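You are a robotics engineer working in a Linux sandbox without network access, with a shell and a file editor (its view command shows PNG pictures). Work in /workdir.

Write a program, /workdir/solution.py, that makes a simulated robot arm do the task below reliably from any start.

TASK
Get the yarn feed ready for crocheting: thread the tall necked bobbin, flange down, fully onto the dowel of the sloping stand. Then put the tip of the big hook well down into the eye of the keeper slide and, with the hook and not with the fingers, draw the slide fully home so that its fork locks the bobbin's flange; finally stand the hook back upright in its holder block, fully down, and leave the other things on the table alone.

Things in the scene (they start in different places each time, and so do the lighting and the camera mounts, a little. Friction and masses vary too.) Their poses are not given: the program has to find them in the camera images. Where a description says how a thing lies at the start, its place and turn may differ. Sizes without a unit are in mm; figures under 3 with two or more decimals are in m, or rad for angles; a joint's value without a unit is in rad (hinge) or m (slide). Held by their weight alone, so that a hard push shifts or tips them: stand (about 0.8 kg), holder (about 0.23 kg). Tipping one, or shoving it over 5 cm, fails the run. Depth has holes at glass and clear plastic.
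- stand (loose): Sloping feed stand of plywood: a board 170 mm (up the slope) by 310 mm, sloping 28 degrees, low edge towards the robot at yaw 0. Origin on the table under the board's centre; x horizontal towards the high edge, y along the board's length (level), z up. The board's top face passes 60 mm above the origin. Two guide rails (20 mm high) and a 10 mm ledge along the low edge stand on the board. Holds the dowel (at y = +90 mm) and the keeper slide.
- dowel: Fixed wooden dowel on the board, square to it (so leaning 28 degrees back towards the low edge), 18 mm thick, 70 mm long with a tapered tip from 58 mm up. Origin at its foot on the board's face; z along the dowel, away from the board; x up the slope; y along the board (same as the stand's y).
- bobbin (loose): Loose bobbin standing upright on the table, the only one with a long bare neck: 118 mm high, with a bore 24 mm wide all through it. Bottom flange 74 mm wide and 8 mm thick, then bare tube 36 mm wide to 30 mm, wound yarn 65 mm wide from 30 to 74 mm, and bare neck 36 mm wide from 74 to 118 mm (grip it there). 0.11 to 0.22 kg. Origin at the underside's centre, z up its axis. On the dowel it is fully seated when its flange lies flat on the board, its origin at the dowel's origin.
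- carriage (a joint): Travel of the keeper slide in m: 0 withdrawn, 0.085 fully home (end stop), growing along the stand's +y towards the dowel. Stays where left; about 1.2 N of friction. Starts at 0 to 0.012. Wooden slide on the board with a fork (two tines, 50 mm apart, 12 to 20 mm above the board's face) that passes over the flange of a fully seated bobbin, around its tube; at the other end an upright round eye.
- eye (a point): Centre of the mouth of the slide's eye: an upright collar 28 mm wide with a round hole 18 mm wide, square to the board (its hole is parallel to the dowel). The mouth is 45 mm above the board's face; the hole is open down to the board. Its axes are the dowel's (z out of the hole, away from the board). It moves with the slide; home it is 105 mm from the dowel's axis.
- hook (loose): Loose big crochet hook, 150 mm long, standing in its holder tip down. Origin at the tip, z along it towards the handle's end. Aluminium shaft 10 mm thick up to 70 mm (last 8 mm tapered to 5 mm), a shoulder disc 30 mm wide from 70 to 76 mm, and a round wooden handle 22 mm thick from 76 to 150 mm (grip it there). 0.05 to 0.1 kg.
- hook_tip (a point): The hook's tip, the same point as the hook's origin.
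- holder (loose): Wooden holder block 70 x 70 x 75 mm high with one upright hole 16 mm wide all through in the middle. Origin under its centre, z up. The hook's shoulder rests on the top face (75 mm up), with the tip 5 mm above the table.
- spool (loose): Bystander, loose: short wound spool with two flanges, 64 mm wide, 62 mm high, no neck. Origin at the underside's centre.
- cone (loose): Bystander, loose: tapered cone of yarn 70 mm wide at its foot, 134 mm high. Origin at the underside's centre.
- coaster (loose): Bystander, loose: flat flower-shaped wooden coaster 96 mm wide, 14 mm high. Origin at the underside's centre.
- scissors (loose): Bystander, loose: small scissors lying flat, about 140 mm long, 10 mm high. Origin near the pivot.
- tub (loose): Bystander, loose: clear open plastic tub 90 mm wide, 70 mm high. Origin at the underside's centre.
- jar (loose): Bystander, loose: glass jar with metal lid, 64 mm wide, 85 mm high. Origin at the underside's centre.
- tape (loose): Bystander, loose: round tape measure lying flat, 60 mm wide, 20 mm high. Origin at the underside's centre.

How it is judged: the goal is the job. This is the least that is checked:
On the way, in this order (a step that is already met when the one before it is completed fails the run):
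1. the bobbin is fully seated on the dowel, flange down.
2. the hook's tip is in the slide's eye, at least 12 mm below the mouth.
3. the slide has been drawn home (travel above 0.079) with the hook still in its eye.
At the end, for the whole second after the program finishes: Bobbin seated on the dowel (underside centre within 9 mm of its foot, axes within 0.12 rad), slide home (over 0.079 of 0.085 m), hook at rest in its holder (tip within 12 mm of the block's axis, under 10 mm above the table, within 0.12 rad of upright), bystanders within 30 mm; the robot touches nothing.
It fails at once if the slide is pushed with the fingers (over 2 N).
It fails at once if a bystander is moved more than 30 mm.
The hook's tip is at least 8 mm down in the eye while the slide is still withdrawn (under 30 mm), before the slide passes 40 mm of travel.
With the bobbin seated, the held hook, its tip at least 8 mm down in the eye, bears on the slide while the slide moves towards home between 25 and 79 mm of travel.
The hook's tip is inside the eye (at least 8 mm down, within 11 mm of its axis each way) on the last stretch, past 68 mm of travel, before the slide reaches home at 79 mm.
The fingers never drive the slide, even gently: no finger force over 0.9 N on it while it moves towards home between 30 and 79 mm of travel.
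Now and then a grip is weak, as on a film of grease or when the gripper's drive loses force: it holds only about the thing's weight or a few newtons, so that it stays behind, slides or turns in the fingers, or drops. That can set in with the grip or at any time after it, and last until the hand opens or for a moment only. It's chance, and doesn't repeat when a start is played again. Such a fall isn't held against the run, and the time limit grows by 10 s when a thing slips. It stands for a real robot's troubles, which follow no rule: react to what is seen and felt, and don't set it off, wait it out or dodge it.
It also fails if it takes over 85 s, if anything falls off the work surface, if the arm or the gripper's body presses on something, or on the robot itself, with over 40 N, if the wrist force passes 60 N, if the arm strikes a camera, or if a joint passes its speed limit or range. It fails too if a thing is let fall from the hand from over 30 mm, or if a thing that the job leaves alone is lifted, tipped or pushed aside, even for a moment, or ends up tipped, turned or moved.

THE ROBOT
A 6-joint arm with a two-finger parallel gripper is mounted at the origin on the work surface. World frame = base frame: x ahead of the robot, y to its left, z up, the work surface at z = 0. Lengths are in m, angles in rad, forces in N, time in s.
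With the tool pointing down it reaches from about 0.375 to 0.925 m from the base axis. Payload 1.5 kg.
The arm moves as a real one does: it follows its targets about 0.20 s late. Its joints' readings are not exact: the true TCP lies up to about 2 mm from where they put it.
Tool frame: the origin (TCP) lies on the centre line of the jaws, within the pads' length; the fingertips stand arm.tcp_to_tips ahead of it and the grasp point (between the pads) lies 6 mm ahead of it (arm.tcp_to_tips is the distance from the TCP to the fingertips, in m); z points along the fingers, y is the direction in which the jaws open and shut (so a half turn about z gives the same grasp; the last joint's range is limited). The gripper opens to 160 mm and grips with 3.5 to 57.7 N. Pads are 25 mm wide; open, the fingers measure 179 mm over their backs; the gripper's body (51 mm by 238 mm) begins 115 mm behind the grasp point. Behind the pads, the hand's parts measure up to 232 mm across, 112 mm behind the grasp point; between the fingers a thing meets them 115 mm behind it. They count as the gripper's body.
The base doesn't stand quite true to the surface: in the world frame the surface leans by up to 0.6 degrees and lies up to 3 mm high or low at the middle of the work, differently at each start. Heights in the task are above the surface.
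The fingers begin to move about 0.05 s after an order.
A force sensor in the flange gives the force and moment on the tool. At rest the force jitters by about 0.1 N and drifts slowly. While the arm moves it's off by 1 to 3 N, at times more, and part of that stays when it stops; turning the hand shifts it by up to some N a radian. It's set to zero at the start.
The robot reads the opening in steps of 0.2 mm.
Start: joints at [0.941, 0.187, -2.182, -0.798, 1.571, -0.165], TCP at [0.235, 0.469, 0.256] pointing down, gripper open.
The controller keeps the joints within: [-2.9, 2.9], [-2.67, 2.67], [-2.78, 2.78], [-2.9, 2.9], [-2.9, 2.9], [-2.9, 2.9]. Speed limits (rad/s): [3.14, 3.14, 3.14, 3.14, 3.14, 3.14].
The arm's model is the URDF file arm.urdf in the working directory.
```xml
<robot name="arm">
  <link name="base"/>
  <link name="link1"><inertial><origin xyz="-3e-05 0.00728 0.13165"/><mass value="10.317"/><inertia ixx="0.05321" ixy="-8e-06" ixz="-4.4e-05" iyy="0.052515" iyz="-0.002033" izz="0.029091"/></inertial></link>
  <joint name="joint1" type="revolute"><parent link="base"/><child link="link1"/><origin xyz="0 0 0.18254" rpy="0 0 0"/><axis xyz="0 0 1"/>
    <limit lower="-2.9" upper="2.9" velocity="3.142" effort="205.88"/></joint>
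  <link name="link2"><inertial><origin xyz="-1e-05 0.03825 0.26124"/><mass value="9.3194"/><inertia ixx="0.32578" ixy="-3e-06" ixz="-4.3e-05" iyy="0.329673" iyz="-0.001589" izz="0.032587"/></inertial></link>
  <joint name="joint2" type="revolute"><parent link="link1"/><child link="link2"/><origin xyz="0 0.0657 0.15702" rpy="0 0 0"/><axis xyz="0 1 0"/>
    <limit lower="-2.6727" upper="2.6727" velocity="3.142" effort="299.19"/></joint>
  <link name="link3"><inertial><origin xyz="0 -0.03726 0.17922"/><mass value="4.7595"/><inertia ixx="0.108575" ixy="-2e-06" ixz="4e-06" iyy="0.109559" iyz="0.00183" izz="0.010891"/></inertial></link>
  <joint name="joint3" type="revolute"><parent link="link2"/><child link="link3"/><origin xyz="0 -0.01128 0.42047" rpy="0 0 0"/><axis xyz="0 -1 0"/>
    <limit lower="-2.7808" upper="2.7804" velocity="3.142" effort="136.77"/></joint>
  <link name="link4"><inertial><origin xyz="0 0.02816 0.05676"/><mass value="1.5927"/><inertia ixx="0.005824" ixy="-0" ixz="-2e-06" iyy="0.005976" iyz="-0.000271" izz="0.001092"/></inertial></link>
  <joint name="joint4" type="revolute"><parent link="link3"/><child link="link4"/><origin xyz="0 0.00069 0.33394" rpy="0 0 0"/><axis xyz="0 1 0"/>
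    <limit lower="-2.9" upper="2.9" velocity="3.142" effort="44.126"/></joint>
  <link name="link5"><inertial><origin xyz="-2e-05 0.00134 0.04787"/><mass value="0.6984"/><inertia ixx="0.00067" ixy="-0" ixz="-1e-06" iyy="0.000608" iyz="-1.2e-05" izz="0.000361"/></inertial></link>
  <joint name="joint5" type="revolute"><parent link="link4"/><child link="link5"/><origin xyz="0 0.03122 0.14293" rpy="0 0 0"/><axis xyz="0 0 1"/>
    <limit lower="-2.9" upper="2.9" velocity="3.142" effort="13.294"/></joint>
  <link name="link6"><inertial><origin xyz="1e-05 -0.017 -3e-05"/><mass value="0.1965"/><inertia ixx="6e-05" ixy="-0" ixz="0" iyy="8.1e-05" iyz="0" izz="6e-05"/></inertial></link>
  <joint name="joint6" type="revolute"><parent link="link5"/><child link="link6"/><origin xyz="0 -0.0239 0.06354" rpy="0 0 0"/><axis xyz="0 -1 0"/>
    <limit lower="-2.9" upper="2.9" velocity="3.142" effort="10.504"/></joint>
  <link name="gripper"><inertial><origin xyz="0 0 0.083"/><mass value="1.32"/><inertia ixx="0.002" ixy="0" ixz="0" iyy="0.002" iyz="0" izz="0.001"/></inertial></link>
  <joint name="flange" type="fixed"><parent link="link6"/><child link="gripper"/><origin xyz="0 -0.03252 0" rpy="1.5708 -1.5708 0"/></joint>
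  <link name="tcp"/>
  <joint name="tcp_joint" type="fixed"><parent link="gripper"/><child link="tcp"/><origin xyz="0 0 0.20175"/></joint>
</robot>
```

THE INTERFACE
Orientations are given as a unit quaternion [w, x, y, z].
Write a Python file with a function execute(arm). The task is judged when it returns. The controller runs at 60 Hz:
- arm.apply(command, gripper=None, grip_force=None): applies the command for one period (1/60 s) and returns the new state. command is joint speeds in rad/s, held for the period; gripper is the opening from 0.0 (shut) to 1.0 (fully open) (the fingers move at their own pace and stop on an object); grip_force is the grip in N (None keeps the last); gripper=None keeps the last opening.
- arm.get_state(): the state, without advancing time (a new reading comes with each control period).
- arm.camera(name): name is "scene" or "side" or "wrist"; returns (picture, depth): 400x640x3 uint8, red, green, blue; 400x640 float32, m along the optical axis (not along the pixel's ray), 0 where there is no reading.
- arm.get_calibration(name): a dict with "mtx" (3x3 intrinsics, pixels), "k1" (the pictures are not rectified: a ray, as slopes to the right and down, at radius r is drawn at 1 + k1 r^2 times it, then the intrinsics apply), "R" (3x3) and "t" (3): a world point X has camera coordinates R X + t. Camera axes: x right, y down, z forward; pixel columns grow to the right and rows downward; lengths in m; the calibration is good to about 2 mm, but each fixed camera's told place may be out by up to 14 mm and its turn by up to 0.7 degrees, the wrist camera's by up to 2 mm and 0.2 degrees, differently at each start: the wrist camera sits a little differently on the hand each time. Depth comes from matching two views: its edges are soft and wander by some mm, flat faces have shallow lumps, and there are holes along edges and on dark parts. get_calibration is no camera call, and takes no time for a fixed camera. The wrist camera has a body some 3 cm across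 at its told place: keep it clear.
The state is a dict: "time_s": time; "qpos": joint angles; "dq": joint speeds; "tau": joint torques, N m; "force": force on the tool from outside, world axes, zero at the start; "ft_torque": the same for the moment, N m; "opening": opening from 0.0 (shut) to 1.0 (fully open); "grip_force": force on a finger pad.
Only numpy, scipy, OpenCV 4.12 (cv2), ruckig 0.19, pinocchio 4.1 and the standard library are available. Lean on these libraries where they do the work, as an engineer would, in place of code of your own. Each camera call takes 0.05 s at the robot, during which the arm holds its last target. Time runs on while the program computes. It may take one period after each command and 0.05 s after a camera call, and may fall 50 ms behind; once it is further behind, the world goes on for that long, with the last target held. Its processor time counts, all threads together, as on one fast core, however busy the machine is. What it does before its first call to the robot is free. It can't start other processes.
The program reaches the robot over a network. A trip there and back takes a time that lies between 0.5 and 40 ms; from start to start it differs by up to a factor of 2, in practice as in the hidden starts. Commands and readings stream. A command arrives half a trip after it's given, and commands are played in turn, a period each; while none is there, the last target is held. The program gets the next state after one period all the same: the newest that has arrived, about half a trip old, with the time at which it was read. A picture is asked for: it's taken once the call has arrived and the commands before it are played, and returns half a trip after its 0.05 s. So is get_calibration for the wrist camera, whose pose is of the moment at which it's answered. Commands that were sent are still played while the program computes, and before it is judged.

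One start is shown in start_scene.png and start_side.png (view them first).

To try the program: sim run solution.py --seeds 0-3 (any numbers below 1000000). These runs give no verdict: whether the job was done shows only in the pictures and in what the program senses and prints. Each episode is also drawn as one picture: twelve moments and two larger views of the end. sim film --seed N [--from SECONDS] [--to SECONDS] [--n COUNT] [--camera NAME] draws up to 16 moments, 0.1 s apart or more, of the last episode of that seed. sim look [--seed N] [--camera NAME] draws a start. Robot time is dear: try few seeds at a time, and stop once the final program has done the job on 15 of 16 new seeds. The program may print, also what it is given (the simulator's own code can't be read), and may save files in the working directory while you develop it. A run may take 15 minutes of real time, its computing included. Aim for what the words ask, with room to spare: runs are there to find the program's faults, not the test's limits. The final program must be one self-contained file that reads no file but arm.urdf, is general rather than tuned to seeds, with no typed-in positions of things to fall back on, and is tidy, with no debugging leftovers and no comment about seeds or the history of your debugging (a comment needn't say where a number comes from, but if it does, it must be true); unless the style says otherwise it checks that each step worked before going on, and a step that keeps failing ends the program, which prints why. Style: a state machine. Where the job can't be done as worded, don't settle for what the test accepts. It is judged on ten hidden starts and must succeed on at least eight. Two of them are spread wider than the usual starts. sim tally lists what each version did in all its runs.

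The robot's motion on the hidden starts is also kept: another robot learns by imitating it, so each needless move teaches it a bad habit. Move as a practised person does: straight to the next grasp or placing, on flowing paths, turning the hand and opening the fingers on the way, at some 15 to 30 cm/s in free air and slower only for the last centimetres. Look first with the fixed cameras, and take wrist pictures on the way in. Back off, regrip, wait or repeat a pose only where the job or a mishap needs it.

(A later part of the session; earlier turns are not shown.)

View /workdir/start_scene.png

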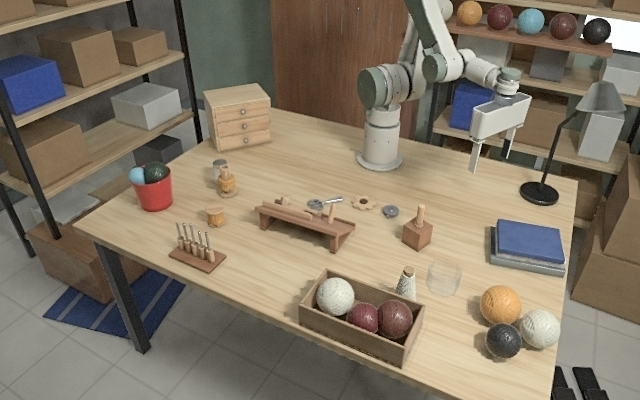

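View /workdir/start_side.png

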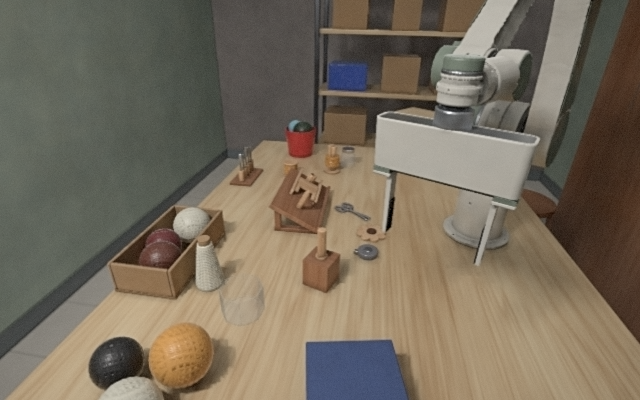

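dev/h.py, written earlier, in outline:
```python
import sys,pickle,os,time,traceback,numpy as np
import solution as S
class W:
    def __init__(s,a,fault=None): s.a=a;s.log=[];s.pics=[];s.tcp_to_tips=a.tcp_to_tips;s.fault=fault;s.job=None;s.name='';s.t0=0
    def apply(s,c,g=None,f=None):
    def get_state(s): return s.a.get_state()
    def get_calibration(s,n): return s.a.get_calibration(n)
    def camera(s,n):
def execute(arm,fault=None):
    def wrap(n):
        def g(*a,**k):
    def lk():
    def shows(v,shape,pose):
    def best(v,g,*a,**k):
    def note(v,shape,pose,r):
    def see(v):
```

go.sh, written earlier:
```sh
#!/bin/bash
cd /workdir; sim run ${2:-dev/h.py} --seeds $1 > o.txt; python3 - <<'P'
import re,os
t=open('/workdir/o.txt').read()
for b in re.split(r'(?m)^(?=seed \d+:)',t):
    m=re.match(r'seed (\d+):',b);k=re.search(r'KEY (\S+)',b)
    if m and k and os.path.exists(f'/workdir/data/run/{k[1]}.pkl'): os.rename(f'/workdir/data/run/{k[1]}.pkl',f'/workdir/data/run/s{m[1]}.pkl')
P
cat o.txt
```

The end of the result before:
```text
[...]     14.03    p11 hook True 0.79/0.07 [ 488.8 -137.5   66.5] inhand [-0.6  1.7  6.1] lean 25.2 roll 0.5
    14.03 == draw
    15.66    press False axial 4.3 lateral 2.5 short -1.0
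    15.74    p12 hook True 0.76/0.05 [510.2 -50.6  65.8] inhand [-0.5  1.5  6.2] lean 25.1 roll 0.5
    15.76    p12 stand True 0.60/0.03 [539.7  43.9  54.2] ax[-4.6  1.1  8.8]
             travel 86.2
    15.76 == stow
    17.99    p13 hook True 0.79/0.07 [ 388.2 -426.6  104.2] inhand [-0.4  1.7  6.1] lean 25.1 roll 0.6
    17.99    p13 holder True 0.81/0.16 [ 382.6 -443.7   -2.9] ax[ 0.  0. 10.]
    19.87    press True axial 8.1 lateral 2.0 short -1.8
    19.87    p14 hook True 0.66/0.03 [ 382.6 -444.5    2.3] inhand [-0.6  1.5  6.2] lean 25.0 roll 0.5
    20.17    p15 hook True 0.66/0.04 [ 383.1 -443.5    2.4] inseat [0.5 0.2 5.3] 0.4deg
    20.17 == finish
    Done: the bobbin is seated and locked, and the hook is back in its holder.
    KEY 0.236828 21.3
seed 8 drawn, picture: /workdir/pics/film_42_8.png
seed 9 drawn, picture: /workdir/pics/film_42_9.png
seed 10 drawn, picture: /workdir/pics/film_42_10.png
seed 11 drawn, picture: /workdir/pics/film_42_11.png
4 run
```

```bash
cd /workdir; cat > dev/mk.sh <<'E'
#!/bin/bash
# mk.sh name state delay kind
cat > /workdir/dev/f_$1.py <<P
import sys;sys.path.insert(0,'/workdir/dev')
import h
st={'t':None,'over':False}
def fault(w,g,f):
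    t=w.job.robot.state['time_s']
    if st['t'] is None and w.name=='$2' and t-w.t0>$3: st['t']=t;st['w']=w.job.robot.opening;print(f'{t:5.2f} FAULT $4')
    if st['t'] is not None and not st['over']:
        if g>0: st['over']=True
        elif '$4'=='drop':
            if t-st['t']<.25: return (st['w']+.004)/.16,f
        else: return g,3.5
    return g,f
def execute(arm): h.execute(arm,fault)
P
E
chmod +x dev/mk.sh; dev/mk.sh a thread 0.7 drop; dev/mk.sh c engage 0.8 drop; dev/go.sh 12 dev/f_a.py; dev/go.sh 13 dev/f_c.py; python3 dev/v.py 11 8 13; cp m.png m2.png; python3 dev/v.py 10 8 13 14 16;  python3 -c "
import cv2,numpy as np
cv2.imwrite('m.png',np.vstack([cv2.imread(f) for f in('m2.png','m.png')]))"
```

View /workdir/m.png

```text
seed 12: ran (33.39 s, 0.14 s of it while the program computed)
  peaks (forces smoothed over 0.04 s; joint_speed as a share of its limit): {'wrist_N': 4.31, 'joint_speed': 0.41}
  printed:
     0.00 == survey
     0.00 == fetch
     4.12    press False axial 2.2 lateral 2.3 short -1.3
     4.88    p3 bobbin True 0.61/0.01 [ 416.1 -239.    19.9] inhand [0.2 0.5 6.7] lean 24.6 roll -0.0
     4.88 == thread
     5.58 FAULT drop
    In state 'thread': the grip on the bobbin lost its force; going on with 'regrip'.
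     5.69 == regrip
     5.95    p4 bobbin True 0.51/0.06 [ 480.9 -164.9   94.8] inhand [ 6.2  0.5 27.8] lean 24.3 roll -0.2
     5.97    p4 stand True 0.23/0.02 [695.7  29.2  64.5] ax[-4.6  0.7  8.8]
             travel 6.0
    In state 'regrip': the bobbin slipped out of the fingers; going on with 'search'.
     6.00 == search
     6.40    p5 stand True 0.43/0.03 [696.7  34.9  64.4] ax[-4.7  0.7  8.8]
             travel 2.4
     6.58    p5 bobbin True 0.57/0.08 [ 515.3 -156.1   34.5] ax[ 9.  -0.4  4.3]
     6.83    p6 stand True 0.43/0.04 [696.8  35.1  64.5] ax[-4.7  0.7  8.8]
             travel 2.4
     7.01    p6 bobbin True 0.53/0.12 [ 515.5 -155.5   34.6] ax[ 9.1 -0.4  4.2]
     7.01 == fetch
     9.44    p7 bobbin True 0.62/0.04 [ 516.4 -154.7   35.3] ax[ 9.1 -0.4  4.1]
    11.01    press False axial 1.5 lateral 2.7 short -0.5
    11.69    p8 bobbin True 0.68/0.03 [ 515.  -153.8   52.7] inhand [-1.9  0.5 10.6] lean 67.5 roll 0.1
    11.69 == thread
    14.62    p9 bobbin True 0.64/0.07 [648.5  35.8 156.9] inhand [-1.7  0.5 10.5] lean 67.7 roll 0.1
    14.62    p9 stand True 0.25/0.00 [696.8  33.3  65.1] ax[-4.8  0.8  8.8]
    16.58    press False axial 2.5 lateral 2.2 short -0.9
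    16.58    p10 bobbin True 0.69/0.02 [697.1  33.1  64.6] inhand [-1.7  0.5 10.6] lean 67.4 roll 0.0
    16.89    p11 bobbin True 0.67/0.02 [692.6  33.7  61.6] inseat [-5.4 -0.2 -1. ] 1.0deg
    16.89 == fetch
    18.59    p12 hwh True 0.79/0.09 [423.1 403.6   0.4] ax[-0.  0. 10.]
    19.78    press False axial 2.1 lateral 2.8 short -2.6
    20.53    p13 hook True 0.73/0.05 [420.2 400.6  21.4] inhand [0.  0.4 7.8] lean 24.9 roll -0.4
    20.53 == engage
    23.00    p14 hook True 0.77/0.08 [ 624.6 -125.5  135.7] inhand [0.1 0.2 7.8] lean 25.1 roll -0.3
    23.00    p14 stand True 0.61/0.05 [696.7  31.8  64.6] ax[-4.7  0.7  8.8]
    24.43    press False axial 0.9 lateral 1.3 short -0.5
    24.43    p15 hook True 0.76/0.06 [ 659.1 -149.1   75.6] inhand [-0.   0.3  7.7] lean 24.9 roll -0.5
    24.43 == draw
    26.01    press False axial 3.1 lateral 2.2 short -0.7
    26.09    p16 hook True 0.75/0.07 [673.8 -63.6  75.7] inhand [-0.   0.3  7.7] lean 24.7 roll -0.0
    26.11    p16 stand True 0.60/0.04 [694.8  32.2  63.2] ax[-4.7  0.7  8.8]
             travel 88.2
    26.11 == stow
    28.68    p17 hook True 0.79/0.04 [431.5 389.1 115.4] inhand [0.1 0.1 7.9] lean 25.0 roll -0.4
    28.68    p17 holder True 0.87/0.04 [422.3 400.6   0.5] ax[-0.  0. 10.]
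    30.67    press False axial 1.6 lateral 2.5 short -0.6
    30.67    p18 hook True 0.66/0.01 [422.1 400.2   4.7] inhand [0.1 0.5 7.8] lean 24.7 roll -0.4
    30.97    p19 hook True 0.65/0.02 [422.8 400.    4.6] inseat [-0.4 -0.7  4.1] 0.2deg
    30.97 == finish
    Done: the bobbin is seated and locked, and the hook is back in its holder.
    KEY 0.257687 32.1
seed 12 drawn, picture: /workdir/pics/film_43_12.png
1 run
seed 13: stopped at 20.90 s: the force at the wrist passed 60 N (20.9 s, 0.17 s of it while the program computed)
  peaks (forces smoothed over 0.04 s; joint_speed as a share of its limit): {'wrist_N': 67.93, 'joint_speed': 0.31}
  printed:
     0.00 == survey
     0.00 == fetch
     2.45    press False axial 3.9 lateral 3.3 short -1.7
     3.20    p3 bobbin True 0.61/0.02 [497.7 358.8  19.7] inhand [-0.1  1.8  7. ] lean 24.4 roll 0.1
     3.20 == thread
     4.01    p4 bobbin True 0.60/0.03 [533.1 278.  122.6] inhand [-0.2  1.8  6.9] lean 24.1 roll 0.1
     4.08    p4 stand True 0.50/0.03 [636.  109.3  60.4] ax[-4.6  0.5  8.9]
     4.59    p5 bobbin True 0.59/0.03 [583.7 134.9 151.5] inhand [-0.1  1.8  7. ] lean 24.1 roll 0.2
     4.59    p5 stand True 0.59/0.05 [633.9 109.4  59.3] ax[-4.6  0.5  8.9]
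     6.58    press False axial 3.5 lateral 1.9 short -0.9
     6.58    p6 bobbin True 0.60/0.02 [634.9 108.5  59. ] inhand [-0.2  1.8  7.1] lean 23.9 roll -0.2
     6.88    p7 bobbin True 0.61/0.03 [631.4 109.   57.2] inseat [-3.1 -0.7 -0.8] 0.3deg
     6.88 == fetch
     8.83    p8 hwh True 0.86/0.07 [ 477.5 -356.2   -0.3] ax[ 0.1 -0.  10. ]
    10.03    press False axial 2.8 lateral 3.2 short -1.8
    10.78    p9 hook True 0.71/0.07 [ 474.8 -357.2   23. ] inhand [-0.2  1.5  7.1] lean 25.1 roll -0.3
    10.78 == engage
    11.59 FAULT drop
    In state 'engage': the grip on the hook lost its force; going on with 'regrip'.
    11.71 == regrip
    11.71    p10 hook True 0.77/0.06 [ 518.3 -246.4  100.2] inhand [ 3.5  1.8 23.1] lean 24.9 roll 0.7
    11.71    p10 stand True 0.51/0.03 [636.1 108.7  61.1] ax[-4.6  0.5  8.9]
             travel 0.6
    In state 'regrip': the hook slipped out of the fingers; going on with 'search'.
    11.99 == search
    12.39    p11 stand True 0.60/0.04 [635.8 109.4  60.8] ax[-4.6  0.5  8.9]
             travel 0.9
    12.46    p11 holder True 0.93/0.06 [ 476.  -356.6   -0.5] ax[ 0.1 -0.  10. ]
    12.57    p11 hook True 0.87/0.12 [ 500.5 -251.5    9.6] ax[-7.2  6.9  0.8]
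    12.82    p12 stand True 0.60/0.04 [635.8 109.7  60.7] ax[-4.6  0.5  8.9]
             travel 0.5
    12.82    p12 holder True 0.94/0.04 [ 476.3 -356.9   -0.7] ax[ 0.1 -0.  10. ]
    13.01    p12 hook True 0.82/0.10 [496.3 -10.6   0.4] ax[-6.  8.  0.]
    13.26    p13 stand True 0.59/0.04 [636.1 110.8  60.8] ax[-4.6  0.5  8.9]
             travel -0.2
    13.26    p13 holder True 0.94/0.06 [ 476.1 -356.8   -0.6] ax[ 0.1 -0.  10. ]
    13.42    p13 hook True 0.69/0.06 [ 256.9 -639.3    5.2] ax[-7.4  5.1  4.4]
    13.67    p14 stand True 0.59/0.04 [635.8 109.9  60.7] ax[-4.6  0.5  8.9]
             travel 0.2
    13.67    p14 holder True 0.93/0.05 [ 476.2 -356.8   -0.6] ax[ 0.1 -0.  10. ]
    13.87    p14 hook True 0.77/0.10 [513.2  99.3  -0.7] ax[-8.1 -5.9  0.1]
    14.12    p15 stand True 0.60/0.03 [635.8 109.3  60.7] ax[-4.6  0.5  8.9]
             travel 0.8
    14.12    p15 holder True 0.94/0.05 [ 476.  -356.8   -0.6] ax[ 0.1 -0.  10. ]
    14.30    p15 hook True 0.79/0.08 [364.8 -41.6  -1.3] ax[6.2 7.8 0.2]
    14.55    p16 stand True 0.59/0.04 [635.8 110.5  60.7] ax[-4.6  0.5  8.9]
             travel -0.2
    14.55    p16 holder True 0.93/0.05 [ 476.1 -356.9   -0.6] ax[ 0.1 -0.  10. ]
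    14.76    p16 hook True 0.71/0.03 [ 139.4 -543.    87.2] ax[ 6.  -5.9 -5.3]
    15.01    p17 stand True 0.59/0.05 [636.  110.4  60.7] ax[-4.6  0.5  8.9]
             travel -0.2
    15.01    p17 holder True 0.93/0.06 [ 476.1 -357.    -0.6] ax[ 0.1 -0.  10. ]
    15.16    p17 hook True 0.59/0.01 [ 215.3 -615.4  124.5] ax[-5.6  4.3 -7.1]
    15.41    p18 stand True 0.59/0.04 [636.2 110.6  60.8] ax[-4.6  0.5  8.9]
             travel -0.3
    15.41    p18 holder True 0.96/0.03 [ 475.9 -356.6   -0.6] ax[ 0.1 -0.  10. ]
    15.61    p18 hook True 0.80/0.06 [518.9  85.9  -1.3] ax[-8.9 -4.6  0.2]
    15.86    p19 stand True 0.60/0.04 [636.  110.9  60.7] ax[-4.6  0.5  8.9]
             travel -0.7
    15.86    p19 holder True 0.93/0.06 [ 476.  -356.8   -0.6] ax[ 0.1 -0.  10. ]
    16.05    p19 hook True 0.80/0.07 [520.6  80.9  -1.8] ax[-9.  -4.3  0.2]
    16.30    p20 stand True 0.59/0.04 [636.  110.6  60.7] ax[-4.6  0.5  8.9]
             travel -0.3
    16.30    p20 holder True 0.94/0.04 [ 476.1 -356.7   -0.6] ax[ 0.1 -0.  10. ]
    16.47    p20 hook True 0.78/0.07 [ 257.1 -638.4   -3.3] ax[-7.3  4.9  4.8]
    16.72    p21 stand True 0.60/0.04 [635.9 110.   60.7] ax[-4.6  0.5  8.9]
             travel 0.1
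    16.72    p21 holder True 0.96/0.04 [ 476.3 -356.9   -0.6] ax[ 0.1 -0.  10. ]
    16.87    p21 hook True 0.77/0.07 [490.3 139.6  -1.2] ax[-5.1 -8.6  0.2]
    17.12    p22 stand True 0.58/0.05 [635.8 110.   60.6] ax[-4.6  0.5  8.9]
             travel 0.5
    17.12    p22 holder True 0.95/0.02 [ 476.2 -356.9   -0.6] ax[ 0.1 -0.  10. ]
    17.29    p22 hook True 0.61/0.04 [ 265.5 -652.   -26.5] ax[-6.4  4.7  6.1]
    17.54 == fetch
    20.14    p23 hook True 0.30/0.09 [ 278.8 -657.3  -12.3] ax[-7.1  4.9  5.1]
    20.82    press True axial 61.3 lateral 10.2 short -29.4
seed 13 drawn, picture: /workdir/pics/film_44_13.png
1 run
```

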